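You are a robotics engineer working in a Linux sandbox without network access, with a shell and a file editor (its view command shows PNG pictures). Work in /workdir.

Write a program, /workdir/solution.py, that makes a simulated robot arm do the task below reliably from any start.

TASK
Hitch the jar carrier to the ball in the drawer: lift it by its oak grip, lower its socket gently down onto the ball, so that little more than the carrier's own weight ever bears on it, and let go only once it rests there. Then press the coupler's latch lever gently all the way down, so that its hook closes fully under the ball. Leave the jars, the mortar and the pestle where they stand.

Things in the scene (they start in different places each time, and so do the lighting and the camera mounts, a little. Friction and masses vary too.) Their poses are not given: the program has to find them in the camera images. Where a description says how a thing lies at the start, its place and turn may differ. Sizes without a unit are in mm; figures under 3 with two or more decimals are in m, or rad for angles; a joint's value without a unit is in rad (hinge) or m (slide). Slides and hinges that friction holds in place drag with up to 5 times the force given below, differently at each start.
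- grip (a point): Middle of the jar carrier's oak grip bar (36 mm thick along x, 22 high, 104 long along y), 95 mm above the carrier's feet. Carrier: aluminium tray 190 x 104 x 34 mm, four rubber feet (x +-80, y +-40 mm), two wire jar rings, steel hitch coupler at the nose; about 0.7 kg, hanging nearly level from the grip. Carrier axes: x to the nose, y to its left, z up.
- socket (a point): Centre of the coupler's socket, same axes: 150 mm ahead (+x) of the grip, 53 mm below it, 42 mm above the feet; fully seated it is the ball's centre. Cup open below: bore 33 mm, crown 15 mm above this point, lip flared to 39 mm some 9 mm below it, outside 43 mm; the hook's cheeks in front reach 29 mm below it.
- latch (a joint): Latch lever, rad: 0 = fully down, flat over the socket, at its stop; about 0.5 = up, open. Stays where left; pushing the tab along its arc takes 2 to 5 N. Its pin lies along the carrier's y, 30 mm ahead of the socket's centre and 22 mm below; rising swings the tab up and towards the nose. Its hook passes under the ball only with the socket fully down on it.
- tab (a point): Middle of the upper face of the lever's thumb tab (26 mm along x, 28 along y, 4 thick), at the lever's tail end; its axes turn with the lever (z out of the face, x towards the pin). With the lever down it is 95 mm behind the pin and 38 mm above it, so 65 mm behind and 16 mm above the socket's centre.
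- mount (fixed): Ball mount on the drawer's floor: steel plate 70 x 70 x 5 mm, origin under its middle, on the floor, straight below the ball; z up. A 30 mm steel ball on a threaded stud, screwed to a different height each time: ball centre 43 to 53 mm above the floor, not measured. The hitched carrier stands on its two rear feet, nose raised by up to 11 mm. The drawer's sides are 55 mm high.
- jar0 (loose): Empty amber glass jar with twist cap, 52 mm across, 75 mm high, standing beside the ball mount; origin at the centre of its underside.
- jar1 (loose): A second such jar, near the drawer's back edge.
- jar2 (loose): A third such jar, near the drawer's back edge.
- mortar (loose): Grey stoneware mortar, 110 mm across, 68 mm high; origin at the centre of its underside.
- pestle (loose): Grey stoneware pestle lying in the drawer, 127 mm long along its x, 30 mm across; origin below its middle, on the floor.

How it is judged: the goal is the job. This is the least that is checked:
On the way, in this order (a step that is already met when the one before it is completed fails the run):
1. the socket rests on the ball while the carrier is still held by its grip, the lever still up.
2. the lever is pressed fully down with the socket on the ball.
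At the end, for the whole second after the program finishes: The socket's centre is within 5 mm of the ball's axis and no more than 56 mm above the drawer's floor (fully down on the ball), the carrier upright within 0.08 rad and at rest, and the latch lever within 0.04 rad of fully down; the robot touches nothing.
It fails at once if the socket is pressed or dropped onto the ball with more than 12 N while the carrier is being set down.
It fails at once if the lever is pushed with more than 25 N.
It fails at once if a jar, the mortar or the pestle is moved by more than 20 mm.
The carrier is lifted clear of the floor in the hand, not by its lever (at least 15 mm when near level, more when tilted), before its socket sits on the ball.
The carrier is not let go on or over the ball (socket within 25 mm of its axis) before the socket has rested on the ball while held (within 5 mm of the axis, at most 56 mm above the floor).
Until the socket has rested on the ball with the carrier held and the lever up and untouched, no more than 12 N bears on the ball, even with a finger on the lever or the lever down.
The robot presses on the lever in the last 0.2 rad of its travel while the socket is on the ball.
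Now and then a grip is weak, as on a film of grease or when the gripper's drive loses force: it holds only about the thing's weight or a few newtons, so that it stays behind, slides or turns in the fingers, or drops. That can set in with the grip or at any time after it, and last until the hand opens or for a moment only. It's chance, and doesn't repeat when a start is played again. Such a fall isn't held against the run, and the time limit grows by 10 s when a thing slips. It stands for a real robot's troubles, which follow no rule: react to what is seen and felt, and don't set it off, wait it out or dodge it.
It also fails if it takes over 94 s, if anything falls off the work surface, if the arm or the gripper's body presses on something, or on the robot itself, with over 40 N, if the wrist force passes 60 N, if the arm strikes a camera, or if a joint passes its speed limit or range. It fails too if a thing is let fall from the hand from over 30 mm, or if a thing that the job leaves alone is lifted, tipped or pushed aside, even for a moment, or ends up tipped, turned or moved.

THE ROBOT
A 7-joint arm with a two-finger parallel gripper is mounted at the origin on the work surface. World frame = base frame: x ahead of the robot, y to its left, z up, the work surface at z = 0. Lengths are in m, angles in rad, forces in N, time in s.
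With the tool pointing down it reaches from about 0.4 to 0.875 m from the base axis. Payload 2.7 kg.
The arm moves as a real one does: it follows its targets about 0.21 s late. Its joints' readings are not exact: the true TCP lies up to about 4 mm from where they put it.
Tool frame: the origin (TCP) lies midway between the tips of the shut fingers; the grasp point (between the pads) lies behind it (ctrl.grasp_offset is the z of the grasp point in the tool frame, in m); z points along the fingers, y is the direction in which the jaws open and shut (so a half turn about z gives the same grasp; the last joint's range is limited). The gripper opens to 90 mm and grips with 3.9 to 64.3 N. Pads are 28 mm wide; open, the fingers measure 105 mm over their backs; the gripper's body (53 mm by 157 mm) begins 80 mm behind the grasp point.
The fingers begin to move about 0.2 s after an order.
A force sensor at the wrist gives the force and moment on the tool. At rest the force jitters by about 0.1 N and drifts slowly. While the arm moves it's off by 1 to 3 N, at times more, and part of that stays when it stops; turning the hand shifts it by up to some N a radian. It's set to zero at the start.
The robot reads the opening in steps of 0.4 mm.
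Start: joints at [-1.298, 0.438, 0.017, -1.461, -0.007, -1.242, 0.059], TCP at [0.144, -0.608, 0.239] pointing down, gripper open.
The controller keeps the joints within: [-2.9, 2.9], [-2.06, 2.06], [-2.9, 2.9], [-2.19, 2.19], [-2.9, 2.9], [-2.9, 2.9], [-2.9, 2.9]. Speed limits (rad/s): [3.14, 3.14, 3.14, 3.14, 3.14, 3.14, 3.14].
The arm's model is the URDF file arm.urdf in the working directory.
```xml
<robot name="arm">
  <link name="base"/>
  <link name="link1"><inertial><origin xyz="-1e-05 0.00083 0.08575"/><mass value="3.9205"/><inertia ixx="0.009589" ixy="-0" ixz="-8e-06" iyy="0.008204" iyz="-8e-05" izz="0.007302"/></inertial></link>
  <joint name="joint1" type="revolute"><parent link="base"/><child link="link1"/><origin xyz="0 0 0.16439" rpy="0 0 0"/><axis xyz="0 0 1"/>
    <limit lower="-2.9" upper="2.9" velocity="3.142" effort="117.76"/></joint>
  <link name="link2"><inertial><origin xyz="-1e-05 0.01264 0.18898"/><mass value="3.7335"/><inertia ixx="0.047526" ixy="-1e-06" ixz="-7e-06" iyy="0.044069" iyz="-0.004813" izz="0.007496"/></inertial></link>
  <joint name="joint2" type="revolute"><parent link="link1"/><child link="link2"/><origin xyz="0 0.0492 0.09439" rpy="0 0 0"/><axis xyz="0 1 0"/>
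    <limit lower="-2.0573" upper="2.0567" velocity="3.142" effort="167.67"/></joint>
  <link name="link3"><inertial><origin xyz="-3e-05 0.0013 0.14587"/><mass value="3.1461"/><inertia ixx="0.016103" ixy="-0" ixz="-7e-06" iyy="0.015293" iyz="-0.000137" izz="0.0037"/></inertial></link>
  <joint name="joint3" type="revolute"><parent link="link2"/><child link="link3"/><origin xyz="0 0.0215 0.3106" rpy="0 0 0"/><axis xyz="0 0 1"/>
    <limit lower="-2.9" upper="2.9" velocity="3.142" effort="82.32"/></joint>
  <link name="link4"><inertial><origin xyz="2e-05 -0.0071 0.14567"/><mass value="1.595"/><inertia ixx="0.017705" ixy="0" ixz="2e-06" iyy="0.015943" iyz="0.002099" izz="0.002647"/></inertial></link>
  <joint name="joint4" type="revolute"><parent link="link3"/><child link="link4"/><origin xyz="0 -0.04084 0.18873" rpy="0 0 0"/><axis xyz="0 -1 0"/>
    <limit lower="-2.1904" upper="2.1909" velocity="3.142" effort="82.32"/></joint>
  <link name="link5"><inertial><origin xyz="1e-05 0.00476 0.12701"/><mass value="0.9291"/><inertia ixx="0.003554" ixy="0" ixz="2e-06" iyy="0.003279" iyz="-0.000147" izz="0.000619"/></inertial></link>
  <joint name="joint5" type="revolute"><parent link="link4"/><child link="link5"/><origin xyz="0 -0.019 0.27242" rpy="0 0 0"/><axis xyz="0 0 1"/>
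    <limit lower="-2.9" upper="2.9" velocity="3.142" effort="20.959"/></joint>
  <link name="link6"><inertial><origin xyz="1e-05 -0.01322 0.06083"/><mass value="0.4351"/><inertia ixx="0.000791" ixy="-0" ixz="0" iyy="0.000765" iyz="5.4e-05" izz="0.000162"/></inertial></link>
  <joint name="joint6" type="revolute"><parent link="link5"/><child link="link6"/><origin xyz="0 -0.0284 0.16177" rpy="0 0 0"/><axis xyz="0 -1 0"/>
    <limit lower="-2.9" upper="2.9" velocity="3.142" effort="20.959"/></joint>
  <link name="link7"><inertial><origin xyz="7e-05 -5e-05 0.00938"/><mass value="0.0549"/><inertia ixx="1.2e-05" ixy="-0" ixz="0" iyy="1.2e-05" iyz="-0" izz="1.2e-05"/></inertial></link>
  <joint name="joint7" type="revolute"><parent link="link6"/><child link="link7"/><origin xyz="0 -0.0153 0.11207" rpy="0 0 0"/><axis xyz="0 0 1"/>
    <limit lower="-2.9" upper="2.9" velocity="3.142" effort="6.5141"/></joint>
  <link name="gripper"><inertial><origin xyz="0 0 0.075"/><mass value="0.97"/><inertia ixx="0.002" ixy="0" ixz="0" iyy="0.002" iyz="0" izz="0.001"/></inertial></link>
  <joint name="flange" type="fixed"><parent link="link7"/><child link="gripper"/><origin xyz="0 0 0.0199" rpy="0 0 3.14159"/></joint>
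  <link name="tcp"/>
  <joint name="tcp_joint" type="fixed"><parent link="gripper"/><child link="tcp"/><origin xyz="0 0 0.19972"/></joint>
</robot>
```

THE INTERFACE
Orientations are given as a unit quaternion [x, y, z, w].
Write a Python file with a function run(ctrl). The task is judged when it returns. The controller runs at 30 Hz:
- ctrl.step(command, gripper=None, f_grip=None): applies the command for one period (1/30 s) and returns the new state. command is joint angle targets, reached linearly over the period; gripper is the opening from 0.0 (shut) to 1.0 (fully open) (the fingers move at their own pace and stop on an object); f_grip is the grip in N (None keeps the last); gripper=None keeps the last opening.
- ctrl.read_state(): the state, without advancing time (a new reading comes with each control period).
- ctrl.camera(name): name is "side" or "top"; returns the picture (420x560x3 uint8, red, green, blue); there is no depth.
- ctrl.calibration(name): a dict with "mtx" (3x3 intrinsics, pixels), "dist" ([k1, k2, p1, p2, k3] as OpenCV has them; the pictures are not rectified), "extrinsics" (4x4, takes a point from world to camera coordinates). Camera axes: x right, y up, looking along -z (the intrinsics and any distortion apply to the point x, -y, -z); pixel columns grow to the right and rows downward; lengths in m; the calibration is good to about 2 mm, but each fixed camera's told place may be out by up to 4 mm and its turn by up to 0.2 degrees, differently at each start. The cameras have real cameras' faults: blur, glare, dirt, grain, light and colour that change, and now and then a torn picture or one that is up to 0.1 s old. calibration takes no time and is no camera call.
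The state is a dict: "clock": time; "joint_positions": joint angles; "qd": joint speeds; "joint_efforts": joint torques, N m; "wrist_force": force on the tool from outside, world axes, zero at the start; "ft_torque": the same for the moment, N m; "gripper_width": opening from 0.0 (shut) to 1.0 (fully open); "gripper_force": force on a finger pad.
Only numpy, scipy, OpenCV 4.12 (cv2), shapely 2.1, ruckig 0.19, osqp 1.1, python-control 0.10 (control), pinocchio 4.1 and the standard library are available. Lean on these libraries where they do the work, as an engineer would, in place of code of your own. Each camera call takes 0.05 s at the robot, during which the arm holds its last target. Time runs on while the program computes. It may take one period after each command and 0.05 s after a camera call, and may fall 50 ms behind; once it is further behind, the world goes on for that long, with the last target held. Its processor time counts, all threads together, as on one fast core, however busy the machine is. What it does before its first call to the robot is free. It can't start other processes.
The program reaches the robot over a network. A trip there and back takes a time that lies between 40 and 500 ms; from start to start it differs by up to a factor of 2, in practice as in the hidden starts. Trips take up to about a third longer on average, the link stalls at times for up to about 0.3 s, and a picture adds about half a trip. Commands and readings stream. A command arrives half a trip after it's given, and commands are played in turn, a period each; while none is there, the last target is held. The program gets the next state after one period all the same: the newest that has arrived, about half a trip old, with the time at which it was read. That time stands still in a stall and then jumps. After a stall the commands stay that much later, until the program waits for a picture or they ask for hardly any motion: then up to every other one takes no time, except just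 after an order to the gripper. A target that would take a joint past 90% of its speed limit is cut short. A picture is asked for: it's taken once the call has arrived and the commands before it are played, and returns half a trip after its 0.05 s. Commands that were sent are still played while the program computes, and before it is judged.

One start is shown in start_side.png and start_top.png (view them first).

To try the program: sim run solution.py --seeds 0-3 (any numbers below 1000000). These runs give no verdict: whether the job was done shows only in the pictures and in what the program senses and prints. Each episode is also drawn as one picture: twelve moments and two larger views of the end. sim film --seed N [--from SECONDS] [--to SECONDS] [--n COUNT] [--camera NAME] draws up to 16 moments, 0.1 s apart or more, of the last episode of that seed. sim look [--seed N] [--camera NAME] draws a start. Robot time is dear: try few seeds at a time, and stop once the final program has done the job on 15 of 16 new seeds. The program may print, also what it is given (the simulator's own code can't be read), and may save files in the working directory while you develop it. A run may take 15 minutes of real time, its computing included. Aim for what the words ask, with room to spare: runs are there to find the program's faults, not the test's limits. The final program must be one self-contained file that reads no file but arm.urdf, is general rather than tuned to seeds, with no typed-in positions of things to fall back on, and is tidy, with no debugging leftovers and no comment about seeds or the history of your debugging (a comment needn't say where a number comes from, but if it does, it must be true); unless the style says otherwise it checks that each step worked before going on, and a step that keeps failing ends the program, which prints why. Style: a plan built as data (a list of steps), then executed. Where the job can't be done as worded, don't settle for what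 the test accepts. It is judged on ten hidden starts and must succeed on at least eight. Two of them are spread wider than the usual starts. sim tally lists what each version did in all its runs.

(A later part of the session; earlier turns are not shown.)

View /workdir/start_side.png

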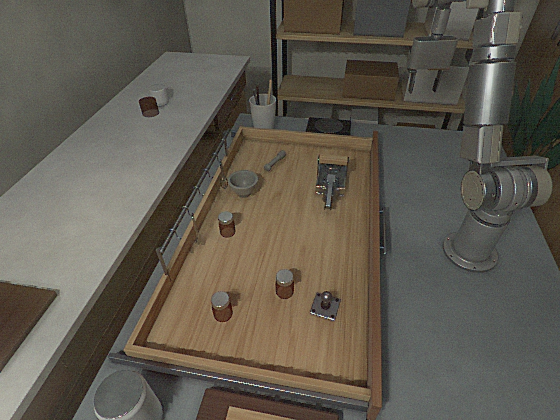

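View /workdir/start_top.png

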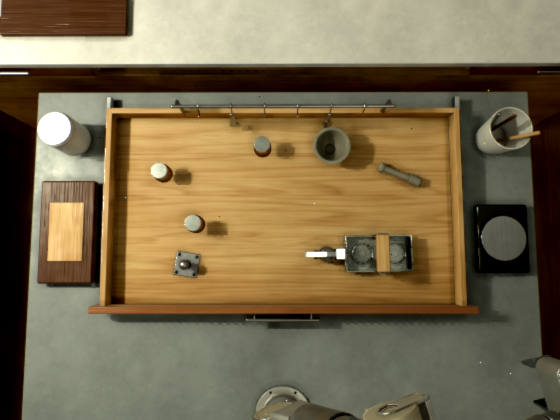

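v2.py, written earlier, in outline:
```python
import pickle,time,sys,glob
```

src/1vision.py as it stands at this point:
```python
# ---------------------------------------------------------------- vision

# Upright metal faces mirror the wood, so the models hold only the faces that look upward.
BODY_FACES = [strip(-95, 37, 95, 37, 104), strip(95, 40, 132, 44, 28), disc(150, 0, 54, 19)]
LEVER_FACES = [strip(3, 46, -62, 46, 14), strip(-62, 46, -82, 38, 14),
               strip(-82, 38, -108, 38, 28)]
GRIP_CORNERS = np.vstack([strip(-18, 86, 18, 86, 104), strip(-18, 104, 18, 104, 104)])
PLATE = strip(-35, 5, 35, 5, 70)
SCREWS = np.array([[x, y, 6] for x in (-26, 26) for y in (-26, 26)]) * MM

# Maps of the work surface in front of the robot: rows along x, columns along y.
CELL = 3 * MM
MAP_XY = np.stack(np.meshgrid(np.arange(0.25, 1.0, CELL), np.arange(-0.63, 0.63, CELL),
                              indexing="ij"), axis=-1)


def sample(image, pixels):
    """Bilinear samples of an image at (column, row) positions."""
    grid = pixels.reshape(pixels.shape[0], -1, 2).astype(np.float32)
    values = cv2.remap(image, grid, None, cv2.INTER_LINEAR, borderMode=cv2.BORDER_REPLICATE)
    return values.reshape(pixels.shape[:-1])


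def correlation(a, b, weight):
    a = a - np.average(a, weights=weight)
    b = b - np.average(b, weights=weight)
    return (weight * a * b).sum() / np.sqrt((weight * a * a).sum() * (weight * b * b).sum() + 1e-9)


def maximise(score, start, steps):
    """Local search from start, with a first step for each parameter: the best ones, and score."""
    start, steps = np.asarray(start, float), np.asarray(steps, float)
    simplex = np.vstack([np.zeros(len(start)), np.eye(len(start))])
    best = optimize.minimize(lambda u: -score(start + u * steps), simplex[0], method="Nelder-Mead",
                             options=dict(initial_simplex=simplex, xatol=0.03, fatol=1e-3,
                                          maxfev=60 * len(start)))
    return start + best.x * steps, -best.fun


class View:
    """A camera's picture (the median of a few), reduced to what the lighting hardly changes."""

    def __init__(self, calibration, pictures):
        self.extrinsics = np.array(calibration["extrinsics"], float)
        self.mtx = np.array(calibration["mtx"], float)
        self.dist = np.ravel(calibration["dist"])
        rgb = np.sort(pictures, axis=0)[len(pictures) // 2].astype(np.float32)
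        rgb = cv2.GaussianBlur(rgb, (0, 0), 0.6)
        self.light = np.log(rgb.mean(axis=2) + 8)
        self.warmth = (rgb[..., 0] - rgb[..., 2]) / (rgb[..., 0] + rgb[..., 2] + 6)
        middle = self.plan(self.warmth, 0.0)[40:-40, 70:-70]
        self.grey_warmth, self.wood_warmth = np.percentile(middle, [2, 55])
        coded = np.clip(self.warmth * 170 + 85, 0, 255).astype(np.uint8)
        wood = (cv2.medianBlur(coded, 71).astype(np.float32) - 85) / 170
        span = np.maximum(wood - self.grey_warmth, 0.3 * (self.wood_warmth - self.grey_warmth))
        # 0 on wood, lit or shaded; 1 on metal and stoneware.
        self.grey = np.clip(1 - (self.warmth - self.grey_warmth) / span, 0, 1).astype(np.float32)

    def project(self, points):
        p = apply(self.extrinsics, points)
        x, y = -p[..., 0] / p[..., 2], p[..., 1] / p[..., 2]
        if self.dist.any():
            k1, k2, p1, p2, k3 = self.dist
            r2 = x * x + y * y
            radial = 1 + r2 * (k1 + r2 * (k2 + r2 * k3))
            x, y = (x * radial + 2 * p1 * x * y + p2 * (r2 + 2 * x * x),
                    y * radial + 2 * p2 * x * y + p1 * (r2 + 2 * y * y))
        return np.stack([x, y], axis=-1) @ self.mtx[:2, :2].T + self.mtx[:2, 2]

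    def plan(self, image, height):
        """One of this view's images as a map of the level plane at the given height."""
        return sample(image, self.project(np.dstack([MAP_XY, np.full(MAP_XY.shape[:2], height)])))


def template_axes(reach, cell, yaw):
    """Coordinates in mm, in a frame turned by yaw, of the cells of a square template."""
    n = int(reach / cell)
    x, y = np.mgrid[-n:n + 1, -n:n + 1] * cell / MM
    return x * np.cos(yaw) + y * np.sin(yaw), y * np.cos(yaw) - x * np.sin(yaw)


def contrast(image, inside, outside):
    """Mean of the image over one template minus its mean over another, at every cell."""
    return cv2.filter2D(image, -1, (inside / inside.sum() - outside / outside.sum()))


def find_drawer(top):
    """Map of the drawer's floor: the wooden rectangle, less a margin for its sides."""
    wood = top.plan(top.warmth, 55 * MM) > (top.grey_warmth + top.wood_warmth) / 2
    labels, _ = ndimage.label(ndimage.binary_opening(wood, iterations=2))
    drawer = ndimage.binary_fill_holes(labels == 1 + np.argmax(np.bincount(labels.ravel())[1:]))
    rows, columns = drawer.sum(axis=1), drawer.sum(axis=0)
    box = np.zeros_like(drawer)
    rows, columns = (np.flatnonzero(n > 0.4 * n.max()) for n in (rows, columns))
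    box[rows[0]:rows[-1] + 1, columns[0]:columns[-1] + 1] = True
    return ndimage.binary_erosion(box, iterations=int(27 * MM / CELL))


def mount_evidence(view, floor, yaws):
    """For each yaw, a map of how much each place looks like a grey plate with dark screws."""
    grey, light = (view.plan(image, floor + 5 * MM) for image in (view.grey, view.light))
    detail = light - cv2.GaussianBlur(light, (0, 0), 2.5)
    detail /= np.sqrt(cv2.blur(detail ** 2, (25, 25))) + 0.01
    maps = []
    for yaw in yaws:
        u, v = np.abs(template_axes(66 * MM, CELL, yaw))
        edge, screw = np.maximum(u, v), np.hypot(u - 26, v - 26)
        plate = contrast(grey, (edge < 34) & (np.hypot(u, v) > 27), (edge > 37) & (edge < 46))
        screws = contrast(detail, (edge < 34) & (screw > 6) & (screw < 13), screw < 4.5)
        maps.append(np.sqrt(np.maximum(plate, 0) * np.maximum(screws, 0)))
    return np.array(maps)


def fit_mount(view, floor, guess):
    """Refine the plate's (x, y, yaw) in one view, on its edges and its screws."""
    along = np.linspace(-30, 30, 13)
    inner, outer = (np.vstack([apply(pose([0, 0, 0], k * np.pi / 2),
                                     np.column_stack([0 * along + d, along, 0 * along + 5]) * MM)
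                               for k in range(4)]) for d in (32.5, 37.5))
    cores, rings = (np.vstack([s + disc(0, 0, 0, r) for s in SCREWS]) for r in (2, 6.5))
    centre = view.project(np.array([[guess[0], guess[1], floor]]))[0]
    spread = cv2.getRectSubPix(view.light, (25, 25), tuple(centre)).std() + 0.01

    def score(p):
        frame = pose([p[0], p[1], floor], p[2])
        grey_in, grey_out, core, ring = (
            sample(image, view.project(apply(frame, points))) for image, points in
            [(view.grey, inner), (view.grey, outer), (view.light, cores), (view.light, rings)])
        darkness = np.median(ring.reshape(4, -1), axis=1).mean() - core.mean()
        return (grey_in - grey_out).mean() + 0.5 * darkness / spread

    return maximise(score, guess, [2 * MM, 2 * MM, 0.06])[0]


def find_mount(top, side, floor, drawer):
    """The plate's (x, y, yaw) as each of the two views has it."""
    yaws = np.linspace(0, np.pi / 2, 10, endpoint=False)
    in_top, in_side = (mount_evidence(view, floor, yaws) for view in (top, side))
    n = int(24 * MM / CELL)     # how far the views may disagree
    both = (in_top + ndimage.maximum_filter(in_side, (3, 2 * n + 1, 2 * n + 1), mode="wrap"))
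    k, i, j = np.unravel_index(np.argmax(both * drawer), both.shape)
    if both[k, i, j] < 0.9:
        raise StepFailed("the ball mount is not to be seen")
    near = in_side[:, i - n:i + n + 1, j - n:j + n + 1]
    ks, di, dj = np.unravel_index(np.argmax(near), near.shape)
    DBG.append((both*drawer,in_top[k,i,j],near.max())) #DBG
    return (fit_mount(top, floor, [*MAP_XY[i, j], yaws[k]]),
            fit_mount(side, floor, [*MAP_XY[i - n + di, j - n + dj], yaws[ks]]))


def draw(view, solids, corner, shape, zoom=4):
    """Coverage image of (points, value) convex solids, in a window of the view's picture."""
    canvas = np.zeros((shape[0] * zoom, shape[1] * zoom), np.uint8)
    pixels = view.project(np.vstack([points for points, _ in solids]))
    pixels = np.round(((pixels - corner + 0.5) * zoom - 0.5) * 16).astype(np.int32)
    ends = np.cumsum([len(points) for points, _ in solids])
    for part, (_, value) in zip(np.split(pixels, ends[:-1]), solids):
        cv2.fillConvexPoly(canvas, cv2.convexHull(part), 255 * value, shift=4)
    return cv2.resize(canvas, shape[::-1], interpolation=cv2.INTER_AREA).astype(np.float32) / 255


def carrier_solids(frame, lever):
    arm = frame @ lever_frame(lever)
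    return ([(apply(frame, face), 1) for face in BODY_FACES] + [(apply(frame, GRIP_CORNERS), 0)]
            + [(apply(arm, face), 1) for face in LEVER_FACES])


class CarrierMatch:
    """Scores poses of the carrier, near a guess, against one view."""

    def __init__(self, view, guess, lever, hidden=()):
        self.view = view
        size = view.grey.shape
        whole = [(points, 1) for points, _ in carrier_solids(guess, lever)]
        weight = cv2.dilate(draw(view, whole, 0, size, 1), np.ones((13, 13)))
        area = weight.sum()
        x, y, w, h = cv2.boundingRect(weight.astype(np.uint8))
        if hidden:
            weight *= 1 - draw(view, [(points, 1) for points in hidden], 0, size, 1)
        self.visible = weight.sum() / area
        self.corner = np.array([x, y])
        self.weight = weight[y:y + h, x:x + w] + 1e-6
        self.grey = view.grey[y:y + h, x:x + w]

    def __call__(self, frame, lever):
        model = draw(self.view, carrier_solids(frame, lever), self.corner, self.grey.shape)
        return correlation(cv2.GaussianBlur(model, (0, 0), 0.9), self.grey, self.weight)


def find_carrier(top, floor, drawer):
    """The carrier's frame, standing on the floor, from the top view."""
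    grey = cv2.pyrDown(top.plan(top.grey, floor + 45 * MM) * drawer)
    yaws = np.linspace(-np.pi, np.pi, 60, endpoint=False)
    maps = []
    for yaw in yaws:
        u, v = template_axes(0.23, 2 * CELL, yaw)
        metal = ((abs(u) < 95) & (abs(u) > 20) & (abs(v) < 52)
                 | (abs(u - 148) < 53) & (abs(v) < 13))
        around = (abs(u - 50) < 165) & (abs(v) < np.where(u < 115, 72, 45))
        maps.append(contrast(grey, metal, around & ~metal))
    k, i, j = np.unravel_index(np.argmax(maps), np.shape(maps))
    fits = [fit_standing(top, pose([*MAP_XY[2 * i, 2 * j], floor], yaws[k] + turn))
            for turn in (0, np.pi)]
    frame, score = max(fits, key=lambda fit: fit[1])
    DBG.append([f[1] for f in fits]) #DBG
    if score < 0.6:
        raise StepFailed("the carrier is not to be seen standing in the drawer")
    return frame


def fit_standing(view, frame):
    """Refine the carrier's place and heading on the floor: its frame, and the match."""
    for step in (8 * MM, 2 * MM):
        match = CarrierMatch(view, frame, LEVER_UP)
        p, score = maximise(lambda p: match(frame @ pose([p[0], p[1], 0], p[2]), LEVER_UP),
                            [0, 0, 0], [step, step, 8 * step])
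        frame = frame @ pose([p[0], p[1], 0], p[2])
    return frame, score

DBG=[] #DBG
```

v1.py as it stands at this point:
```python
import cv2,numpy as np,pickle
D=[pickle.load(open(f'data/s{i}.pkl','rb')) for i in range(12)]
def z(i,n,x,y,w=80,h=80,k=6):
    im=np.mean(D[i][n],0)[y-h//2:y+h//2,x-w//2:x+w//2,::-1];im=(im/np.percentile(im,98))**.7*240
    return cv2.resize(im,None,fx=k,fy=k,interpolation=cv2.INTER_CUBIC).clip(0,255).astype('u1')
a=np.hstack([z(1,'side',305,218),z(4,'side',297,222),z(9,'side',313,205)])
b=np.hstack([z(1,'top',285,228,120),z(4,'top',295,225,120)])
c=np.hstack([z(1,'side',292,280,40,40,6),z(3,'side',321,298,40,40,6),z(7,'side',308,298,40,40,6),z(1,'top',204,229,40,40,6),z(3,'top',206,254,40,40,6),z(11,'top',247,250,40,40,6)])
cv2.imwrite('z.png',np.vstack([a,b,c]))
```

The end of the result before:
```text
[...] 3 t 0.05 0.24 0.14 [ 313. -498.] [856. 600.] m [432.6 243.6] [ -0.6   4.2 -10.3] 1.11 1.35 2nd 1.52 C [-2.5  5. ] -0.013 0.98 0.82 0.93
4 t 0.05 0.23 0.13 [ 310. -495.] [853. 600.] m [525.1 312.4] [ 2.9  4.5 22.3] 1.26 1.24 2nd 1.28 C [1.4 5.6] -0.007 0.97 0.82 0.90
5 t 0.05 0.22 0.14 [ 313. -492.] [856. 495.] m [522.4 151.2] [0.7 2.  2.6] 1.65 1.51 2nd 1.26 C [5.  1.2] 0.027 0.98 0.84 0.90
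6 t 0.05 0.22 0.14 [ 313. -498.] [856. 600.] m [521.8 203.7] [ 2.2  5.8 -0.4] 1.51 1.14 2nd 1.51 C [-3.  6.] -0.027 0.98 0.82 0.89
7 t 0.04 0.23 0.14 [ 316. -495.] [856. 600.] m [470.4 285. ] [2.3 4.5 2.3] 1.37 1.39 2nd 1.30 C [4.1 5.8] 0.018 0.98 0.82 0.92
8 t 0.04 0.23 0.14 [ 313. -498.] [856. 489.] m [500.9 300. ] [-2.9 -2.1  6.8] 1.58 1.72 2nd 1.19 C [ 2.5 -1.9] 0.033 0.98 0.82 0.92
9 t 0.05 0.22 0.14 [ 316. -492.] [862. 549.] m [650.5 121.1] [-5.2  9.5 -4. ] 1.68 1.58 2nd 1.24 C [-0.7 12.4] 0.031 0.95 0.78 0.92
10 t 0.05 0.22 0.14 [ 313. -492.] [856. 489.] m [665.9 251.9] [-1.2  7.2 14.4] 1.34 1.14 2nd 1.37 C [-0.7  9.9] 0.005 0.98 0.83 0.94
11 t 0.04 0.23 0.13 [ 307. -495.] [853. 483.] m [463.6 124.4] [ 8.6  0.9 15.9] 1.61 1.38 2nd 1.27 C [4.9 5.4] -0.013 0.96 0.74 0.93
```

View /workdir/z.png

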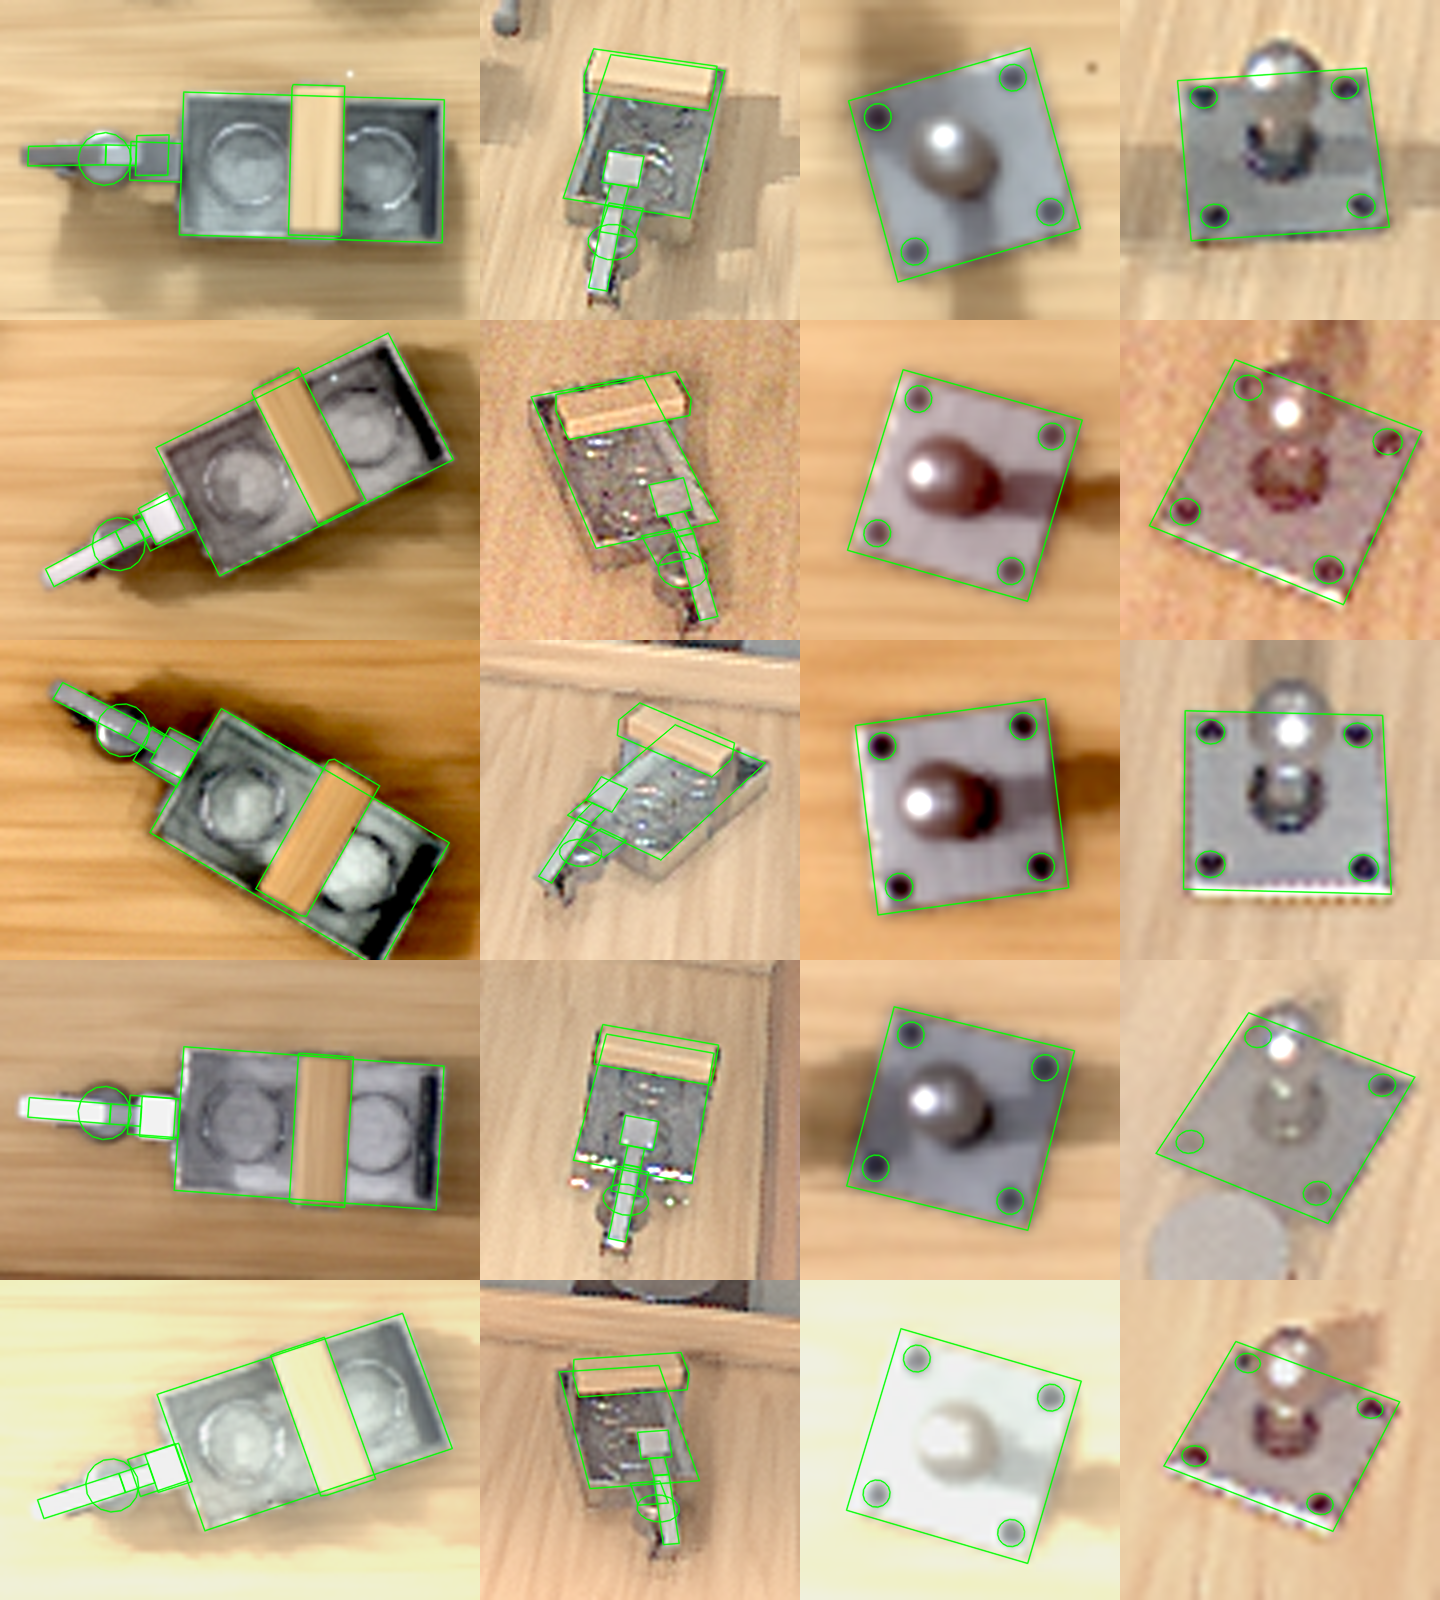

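```bash
cd /workdir; sed -i 's/n > 0.4 \* n.max()/n > 0.7 * n.max()/; s/both\[k, i, j\] < 0.9/both[k, i, j] < 1.5/' src/1vision.py; cat > src/2arm.py <<'E'
# ---------------------------------------------------------------- arm

class Arm:
    """Streams tool poses to the robot and keeps its latest readings."""

    JOINTS = [0, 1, 3, 4, 5, 6]     # the upper arm's twist stays as it is
    LIMITS = np.array([2.9, 2.06, 2.9, 2.19, 2.9, 2.9, 2.9]) - 0.02

    def __init__(self, ctrl):
        self.model = pin.buildModelFromUrdf("arm.urdf")
        self.data = self.model.createData()
        self.tcp = self.model.getFrameId("tcp")
        self.ctrl = ctrl
        self.state = ctrl.read_state()
        self.q = np.array(self.state["joint_positions"])
        self.target = self.forward(self.q)
        self.wrenches = deque(maxlen=30)
        self.watch = None       # called after every period, to raise if something is amiss
        self.send(self.target)

    def forward(self, q):
        pin.framesForwardKinematics(self.model, self.data, q)
        return self.data.oMf[self.tcp].homogeneous.copy()

    def tool(self):
        """The tool's frame as the joints' readings have it."""
        return self.forward(np.array(self.state["joint_positions"]))

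    def width(self):
        return self.state["gripper_width"] * 90 * MM

    def wrench(self, periods=3):
        """Force and moment at the wrist, averaged over the last periods."""
        return np.mean(list(self.wrenches)[-periods:], axis=0)

    def send(self, target, opening=None, force=None):
        """Command a tool frame for one period."""
        q = self.q.copy()
        for _ in range(3):
            now = self.forward(q)
            error = np.r_[target[:3, 3] - now[:3, 3], pin.log3(target[:3, :3] @ now[:3, :3].T)]
            jacobian = pin.computeFrameJacobian(self.model, self.data, q, self.tcp,
                                                pin.LOCAL_WORLD_ALIGNED)[:, self.JOINTS]
            q[self.JOINTS] += np.linalg.solve(jacobian.T @ jacobian + 1e-5 * np.eye(6),
                                              jacobian.T @ error)
        if np.any(np.abs(q) > self.LIMITS) or np.abs(q - self.q).max() > 2.5 * DT:
            raise StepFailed("the arm cannot reach there")
        self.q, self.target = q, target
        self.state = self.ctrl.step(q, gripper=opening, f_grip=force)
        self.wrenches.append(np.r_[self.state["wrist_force"], self.state["ft_torque"]])
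        if self.watch:
            self.watch()

    def hold(self, seconds):
        for _ in range(round(seconds / DT)):
            self.send(self.target)

    def fingers(self, width, force):
        self.send(self.target, width / (90 * MM), force)

    def follow(self, path, seconds):
        """Run through path(0..1) with a smooth start and stop."""
        periods = int(np.ceil(seconds / DT))
        for t in np.arange(1, periods + 1) / periods:
            self.send(path(t ** 3 * (10 - 15 * t + 6 * t * t)))

    def move(self, goal, speed=0.25):
        """Move in a straight line, at no more than the given mean speed."""
        start = self.target
        offset = goal[:3, 3] - start[:3, 3]
        turn = pin.log3(goal[:3, :3] @ start[:3, :3].T)

        def path(s):
            frame = shifted(start, s * offset)
            frame[:3, :3] = pin.exp3(s * turn) @ start[:3, :3]
            return frame

        length = max(np.linalg.norm(offset), 0.25 * np.linalg.norm(turn))
        self.follow(path, max(length / speed, 2.4 * np.sqrt(length), 0.2))

    def look(self, name, count=3):
        return View(self.ctrl.calibration(name), [self.ctrl.camera(name) for _ in range(count)])

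    def solids(self):
        """Point sets whose hulls cover the gripper and the arm, to leave them out of pictures."""
        tool = self.tool()
        reach = self.width() / MM + 30
        parts = [apply(tool, np.vstack([strip(-17, 2, 17, 2, reach),
                                        strip(-20, -90, 20, -90, reach + 25)])),
                 apply(tool, np.vstack([strip(-32, z, 32, z, 168) for z in (-88, -200)]))]
        cube = np.vstack([strip(-1, z, 1, z, 2) for z in (-1, 1)])
        joints = [self.data.oMi[i].translation for i in range(2, 8)]
        return parts + [np.vstack([a + cube * size, b + cube * size])
                        for a, b, size in zip(joints, joints[1:], (70, 65, 60, 50, 45))]


E
cat > src/log.py <<'E'

_run=run
def run(ctrl):
    import pickle,time,traceback
    L={'s':[],'im':[],'cal':{n:ctrl.calibration(n) for n in('top','side')},'ev':[]}
    class W:
        grasp_offset=ctrl.grasp_offset; MotionError=ctrl.MotionError
        def read_state(s): return ctrl.read_state()
        def calibration(s,n): return ctrl.calibration(n)
        def camera(s,n):
            im=ctrl.camera(n);L['im'].append((len(L['s']),n,im));return im
        def step(s,q,gripper=None,f_grip=None):
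            st=ctrl.step(q,gripper=gripper,f_grip=f_grip);L['s'].append((np.array(q),st));return st
    globals()['EV']=lambda *a:L['ev'].append((len(L['s']),)+a)
    try:_run(W())
    except Exception: print(traceback.format_exc())
    L['dbg']=[d for d in DBG if isinstance(d,dict)]
    k=time.time_ns();pickle.dump(L,open(f'data/L{k}.pkl','wb'));print('LOG',k)
E
cat > src/exp.py <<'E'
def down(p,yaw):
    T=pose(p,yaw); T[:3,:3]=T[:3,:3]@np.array([[0,1,0],[1,0,0],[0,0,-1.]]); return T
def run(ctrl):
    a=Arm(ctrl);print(a.target.round(2));F=.008
    top,side=a.look('top'),a.look('side');dr=find_drawer(top);mt,ms=find_mount(top,side,F,dr);C=find_carrier(top,F,dr)
    y=yaw_of(C);g=apply(C,GRIP);a.fingers(0,20)
    a.move(down(g+UP*.08,y));a.move(down(g+UP*.023,y));a.hold(.6);f0=a.wrench(8);EV('touch')
    for i in range(300):
        a.send(shifted(a.target,-UP*.003*DT))
        if a.wrench(1)[2]-f0[2]>3:break
    z=a.tool()[2,3];print('floor',z-.106);a.hold(.7);EV('up')
    a.move(shifted(a.target,UP*.01));a.fingers(.07,25);a.hold(.8);g[2]=z-.011-.0135
    a.move(down(g,y));a.hold(.4);EV('close');a.fingers(0,25);a.hold(1.5);print(a.width(),a.state['gripper_force']);EV('lift')
    C[2,3]=z-.106;H=np.linalg.inv(C)@a.target
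    a.move(shifted(a.target,UP*.1),.08);a.hold(.5);EV('carry')
    G=pose([*mt[:2],z-.106+.066],np.pi/2)@pose([-.15,0,0]);a.move(shifted(G@H,UP*.034),.12);a.move(G@H);a.hold(.6)
    t2,s2=a.look('top'),a.look('side');Cn=a.tool()@np.linalg.inv(H);Cn[2,3]+=F-(z-.106);ds=[]
    for v,m in((t2,mt),(s2,ms)):
        g0=shifted(Cn,[*(m-mt)[:2],0]);M=CarrierMatch(v,g0,.5,a.solids());p,s=maximise(lambda p:M(shifted(g0,[*p,0]),.5),[0,0],[.003,.003]);print(p*1e3,s,M.visible);ds.append(p)
    a.move(shifted(a.target,[*-ds[1],0]));a.hold(.6);f0=a.wrench(8);EV('lower')
    for i in range(700):
        a.send(shifted(a.target,-UP*(.01 if i<90 else .003)*DT))
        if np.linalg.norm((a.wrench(1)-f0)[:3])>4:break
    a.hold(1.);print('sock',(apply(a.tool()@np.linalg.inv(H),SOCKET)[2]-z+.106)*1e3,a.wrench()-f0);a.look('top'),a.look('side')
E
cat > go.sh <<'E'
#!/bin/bash
# go.sh program seeds : run and file the logs by seed
sim run $1 --seeds $2 > out.txt 2>&1; grep -v LOG out.txt
awk '/^seed/{s=$2;sub(":","",s)} /LOG/{system("mv data/L"$2".pkl data/r"s".pkl")}' out.txt
E
chmod +x go.sh; cat src/0head.py src/1vision.py src/2arm.py src/exp.py src/log.py > exp.py; python -c "import matplotlib"; python - <<'E'
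import pinocchio as pin,numpy as np
m=pin.buildModelFromUrdf('/workdir/arm.urdf');d=m.createData();pin.framesForwardKinematics(m,d,np.array([-1.298, 0.438, 0.017, -1.461, -0.007, -1.242, 0.059]));print(d.oMf[m.getFrameId('tcp')])
E
```

```text
  R =
    0.229389    -0.973335  0.000747113
   -0.973335     -0.22939 -0.000462352
 0.000621403 -0.000621132           -1
  p =  0.14394 -0.60836 0.238896
```

```bash
cd /workdir; sed -i 's/\[\[0,1,0\],\[1,0,0\]/[[0,-1,0],[-1,0,0]/' src/exp.py; cat src/0head.py src/1vision.py src/2arm.py src/exp.py src/log.py > exp.py; ./go.sh exp.py 0-1
cat > pl.py <<'E'
import pickle,sys,numpy as np,pinocchio as pin,matplotlib;matplotlib.use('Agg');import matplotlib.pyplot as P
m=pin.buildModelFromUrdf('arm.urdf');d=m.createData()
def fk(q):pin.framesForwardKinematics(m,d,q);return d.oMf[m.getFrameId('tcp')].translation.copy()
L=pickle.load(open(f'data/r{sys.argv[1]}.pkl','rb'));S=L['s'];t=np.array([s['clock'] for _,s in S])
a,b=(float(sys.argv[2]),float(sys.argv[3])) if len(sys.argv)>3 else (0,999);k=(t>=a)&(t<=b)
g=lambda n:np.array([s[n] for _,s in S])[k]
c=np.array([fk(q) for q,_ in S])[k]*1e3;p=np.array([fk(q) for q in g('joint_positions')])*1e3
f,A=P.subplots(5,1,figsize=(16,13),sharex=True);T=t[k]
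A[0].plot(T,c[:,2],'--',T,p[:,2]);A[1].plot(T,c[:,:2]-c[-1,:2],'--');A[1].plot(T,p[:,:2]-c[-1,:2]);A[2].plot(T,g('wrist_force'));A[3].plot(T,g('ft_torque'));A[4].plot(T,g('gripper_force'),T,g('gripper_width')*90)
for x in A:x.grid()
for e in L['ev']:
    te=t[min(e[0],len(t)-1)]
    if a<=te<=b:
        for x in A:x.axvline(te,c='k',lw=.5)
        A[0].text(te,p[:,2].max(),e[1],rotation=90,va='top')
P.tight_layout();P.savefig(sys.argv[4] if len(sys.argv)>4 else 'p.png',dpi=90)
E
python pl.py 0 5 99
```

View /workdir/p.png

```text
seed 0: ran (34.9 s, 0.42 s of it while the program computed)
  peaks (forces smoothed over 0.04 s; joint_speed as a share of its limit): {'wrist_N': 9.68, 'joint_speed': 0.26}
  printed:
    [[ 0.23 -0.97 -0.    0.14]
     [-0.97 -0.23  0.   -0.61]
     [-0.   -0.   -1.    0.24]
     [ 0.    0.    0.    1.  ]]
    floor 0.01283657442100268
    0.035959821428571424 25.003191232681274
    [-3.03735352  5.79748535] 0.6205806732177734 0.2871628
    [-1.31542969  5.04931641] 0.8838315010070801 0.8636501
    sock 53.82092505287591 [ 1.05289113  5.59392215  1.82220682  1.81016337 -0.20203656 -0.16498871]
seed 1: ran (35.07 s, 0.41 s of it while the program computed)
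  peaks (forces smoothed over 0.04 s; joint_speed as a share of its limit): {'wrist_N': 10.35, 'joint_speed': 0.3}
  printed:
    [[ 0.23 -0.97 -0.    0.14]
     [-0.97 -0.23  0.   -0.61]
     [-0.   -0.   -1.    0.24]
     [ 0.    0.    0.    1.  ]]
    floor 0.01256474478762691
    0.035959821428571424 24.96197909116745
    [-0.09064722  9.45315456] 0.7083542943000793 0.32046032
    [-1.37365437 11.16188622] 0.8992682099342346 0.833007
    sock 53.08764443903509 [ 0.55989908  4.47558165  1.22569156  1.31794472 -0.15104258 -0.0790418 ]
seed 0 drawn, picture: /workdir/pics/film_14_0.png
seed 1 drawn, picture: /workdir/pics/film_14_1.png
2 run
```

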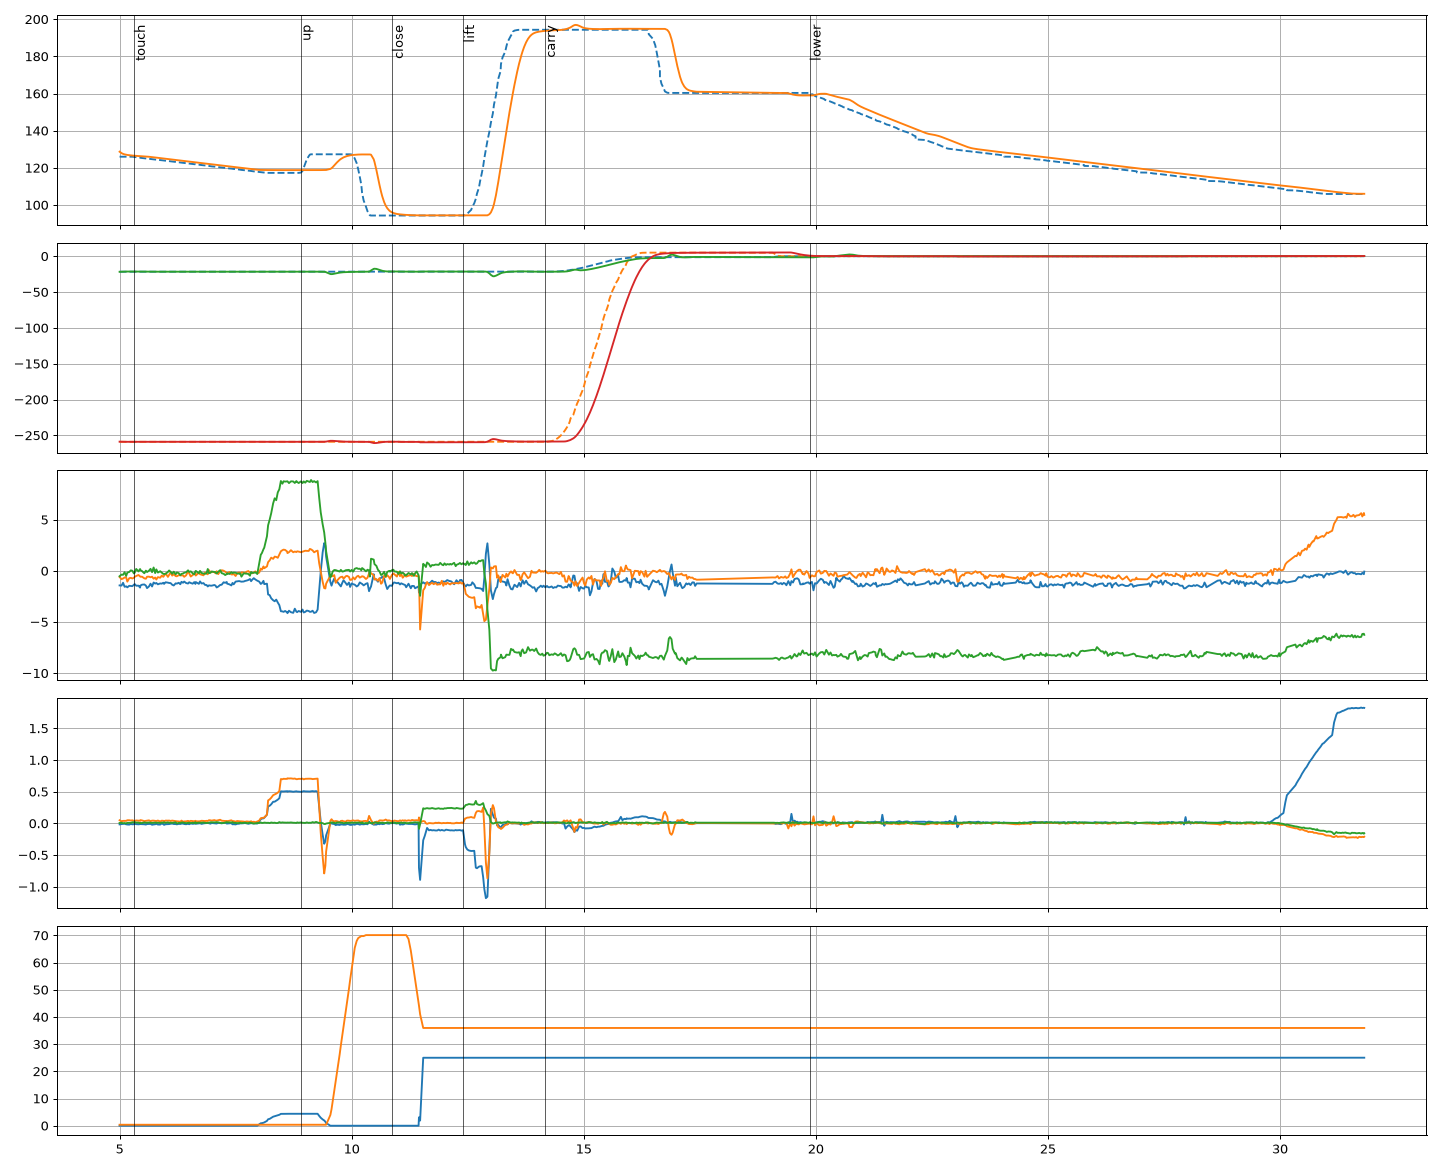

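```bash
cd /workdir; cat > v3.py <<'E'
from v2 import *
exec(open('src/2arm.py').read()+open('src/exp.py').read())
class Fk:
    def __init__(s,st):s.st=st
    def read_state(s):return s.st
    def step(s,*a,**k):return s.st
o=[]
for i in (0,1):
    L=pickle.load(open(f'data/r{i}.pkl','rb'));I=[x[2] for x in L['im']];F=.0127
    V=[View(L['cal'][L['im'][k][1]],I[k:k+3]) for k in range(0,18,3)]
    dr=find_drawer(V[0]);mt,ms=find_mount(V[0],V[1],F,dr);C=find_carrier(V[0],F,dr)
    ev={e[1]:e[0] for e in L['ev']};a=Arm(Fk(L['s'][ev['close']][1]));H=np.linalg.inv(C)@a.forward(L['s'][ev['close']][0])
    r=[]
    for k in (2,3,5):
        a.state=L['s'][L['im'][3*k][0]-1][1];m=mt if k==2 else ms
        g=shifted(a.tool()@np.linalg.inv(H),[*(m-mt)[:2],0]);M=CarrierMatch(V[k],g,.5,a.solids())
        p,s=maximise(lambda p:M(shifted(g,[*p,0]),.5),[0,0],[.003,.003]);g2=shifted(g,[*p,0]);print(p*1e3,s,(apply(g2,SOCKET)[:2]-m[:2])*1e3)
        r.append(ov(V[k],I[3*k],carrier_solids(g2,.5)*(k!=5)+[(p,0) for p in a.solids()],apply(g,np.array([.06,0,.05])),90,100,6))
    o.append(np.hstack(r))
cv2.imwrite('z.png',np.vstack(o))
E
python v3.py
```

View /workdir/z.png

```text
[-2.8  4.3] 0.6294777393341064 [-3.   5.6]
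[-0.9  4.5] 0.8800035119056702 [-1.1  5.8]
[-0.8  3.6] 0.7948910593986511 [0.3 0.3]
[0.2 9.1] 0.7076750993728638 [ 0.7 10.2]
[-1.6 11.3] 0.8994085192680359 [-1.1 12.4]
[-1.5 10.7] 0.8224828839302063 [0.2 0.5]
```

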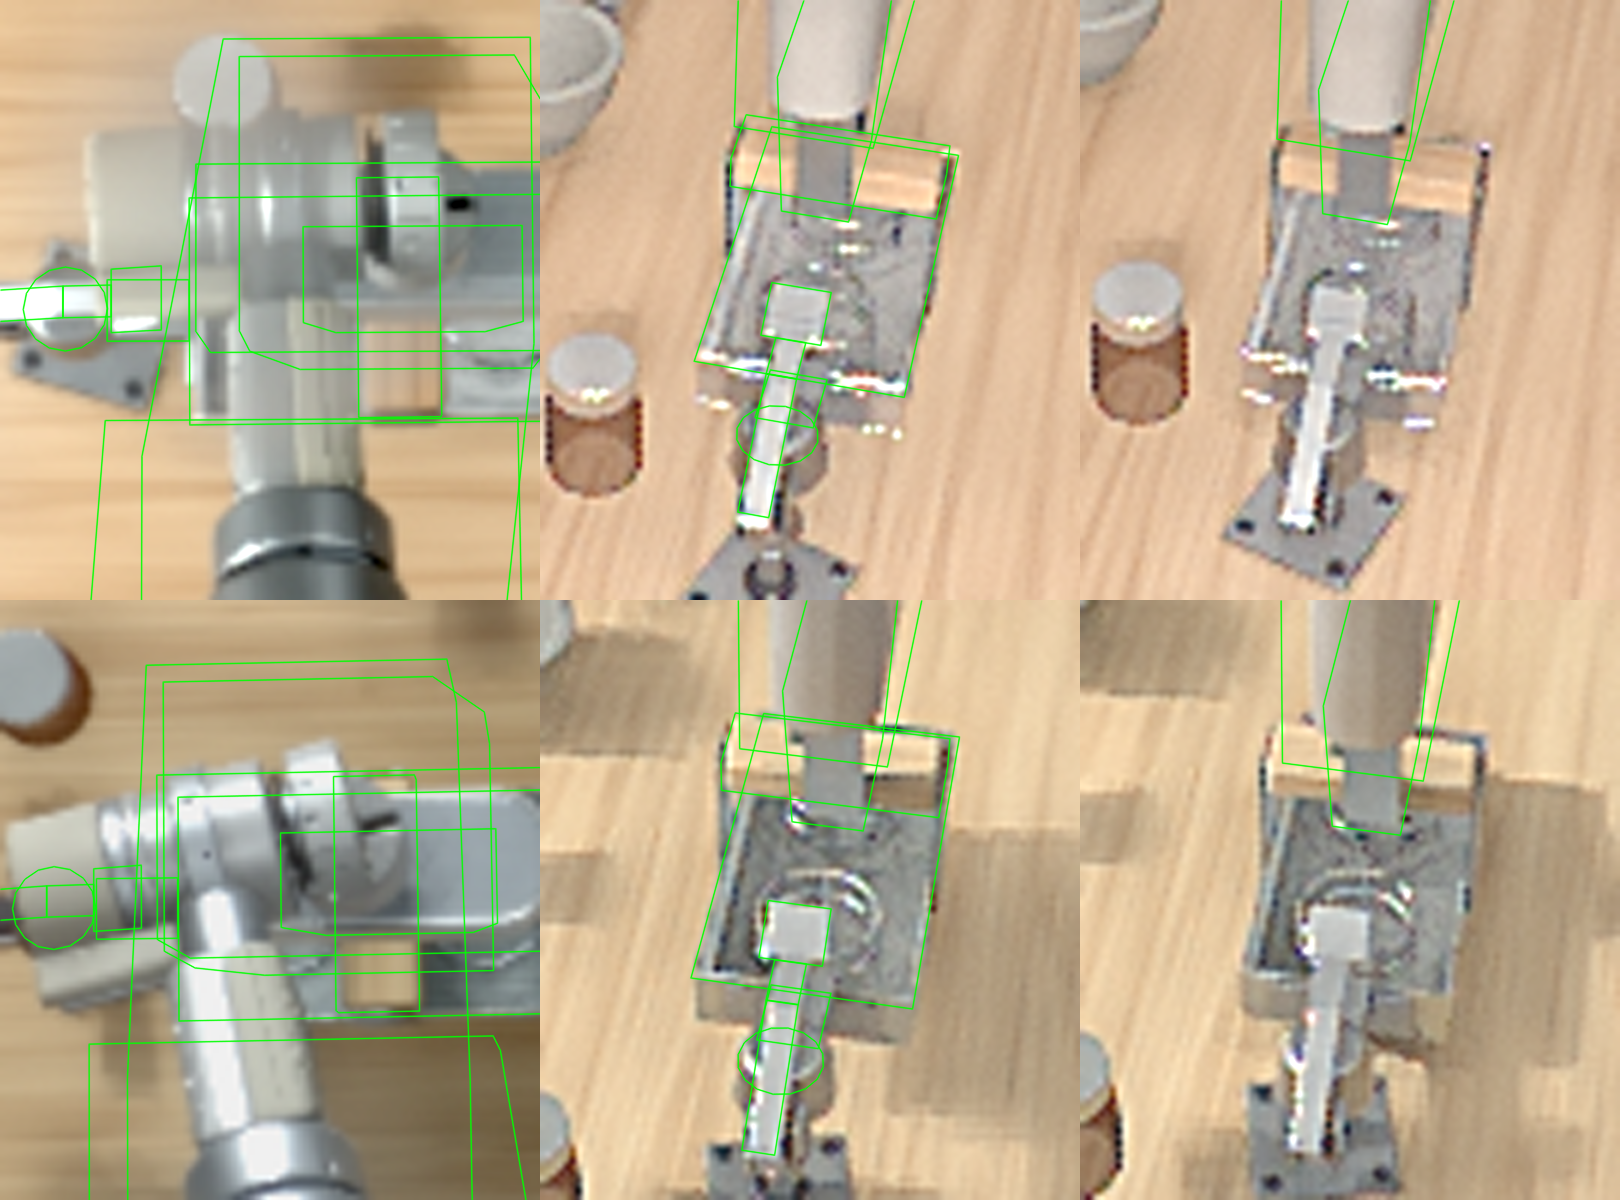

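```bash
cd /workdir; cat > v4.py <<'E'
import v2
from v2 import *
F=.012;S=[]
for i in range(12):
    d=pickle.load(open(f'data/s{i}.pkl','rb'));top,side=(View(d['cal'][n],d[n]) for n in('top','side'))
    dr=find_drawer(top);mt,ms=find_mount(top,side,F,dr);C=find_carrier(top,F,dr)
    side.extrinsics=side.extrinsics@pose([*(ms-mt)[:2],0]);S.append((top,side,C))
def setm(p):
    rim,low,lw,tz,tw,sz,sr,tip,lh,kink,w,g0,g1,pw,cx,cz=p
    v2.BODY_FACES=[np.vstack([strip(-95,rim,95,rim,104),strip(-lw,low,lw,low,2*lw-86)]),strip(95,tz,132,tz,tw),disc(150,0,sz,sr),strip(170,cz,cx,cz,20)]+[np.array([[x,s*y,z] for x in(-pw,pw) for y in(52,54) for z in(38,104)])*MM for s in(-1,1)]
    v2.LEVER_FACES=[strip(tip,lh,kink,lh,w),strip(kink,lh,-82,38,w),strip(-82,38,-108,38,28)]
    v2.GRIP_CORNERS=np.vstack([strip(-18,g0,18,g0,104),strip(-18,g1,18,g1,104)])
def rep():
  for mode in ('xy','xyyaw','all'):
    E=[]
    for top,side,C in S:
        C,_=fit_standing(top,C);M=CarrierMatch(side,C,.5,[apply(C,np.vstack([strip(-33,80,33,80,34),strip(-45,170,45,170,40)]))])
        def fr(p):
            p=np.r_[p,0,0,0];T=pose(GRIP);T[:3,:3]=pin.exp3(np.array([0,0,p[2]]) if mode!='all' else np.array([p[2],p[3],0]))
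            return shifted(C@T@pose(-GRIP),[p[0],p[1],0])
        n={'xy':2,'xyyaw':3,'all':4}[mode];p,s=maximise(lambda p:M(fr(p),.5),[0]*n,[.003,.003,.03,.03][:n])
        E.append(np.r_[(apply(fr(p),SOCKET)-apply(C,SOCKET)),p[2:],s]*1e3)
    print(mode,np.mean(E,0),np.std(E,0))
rep()
Ms=[(CarrierMatch(v,C,.5),C) for t,s,C in S for v in(t,s)]
p=np.array([38,28,93,40,28,54,19,3,46,-62,14,86,104,10,186,25.])
def f(p):setm(p);return np.mean([M(C,.5) for M,C in Ms])
b=f(p);print(b)
for st in(3,2,1,1):
    for i in range(len(p)):
        for sg in(1,-1):
            while 1:
                q=p.copy();q[i]+=sg*st;v=f(q)
                if v>b+2e-5:p,b=q,v
                else:break
print(p,b);setm(p);rep()
E
python v4.py
```

```text
xy [ -0.    1.8  -0.  912.2] [ 1.7  1.7  0.  19.5]
xyyaw [ -0.4   2.5  -0.    4.6 916.9] [ 1.2  1.7  0.  19.7 16.2]
all [  0.5  -2.6  -6.5  -0.5  43.8 919.5] [ 2.   1.6  2.1 33.8 14.2 18. ]
0.9489064
[ 38.  33.  93.  35.  29.  57.  18.  10.  46. -59.  17.  86. 104.  12. 181.  33.] 0.9564677
xy [ -0.1   0.1  -0.  936.2] [ 1.   1.7  0.  17.1]
xyyaw [ -0.4   0.2  -0.    4.6 938.5] [ 0.8  1.6  0.  11.1 16.2]
all [ -0.   -0.3  -0.5   6.4   3.3 937.7] [ 1.2  2.1  1.9 14.3 12.9 16.7]
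```

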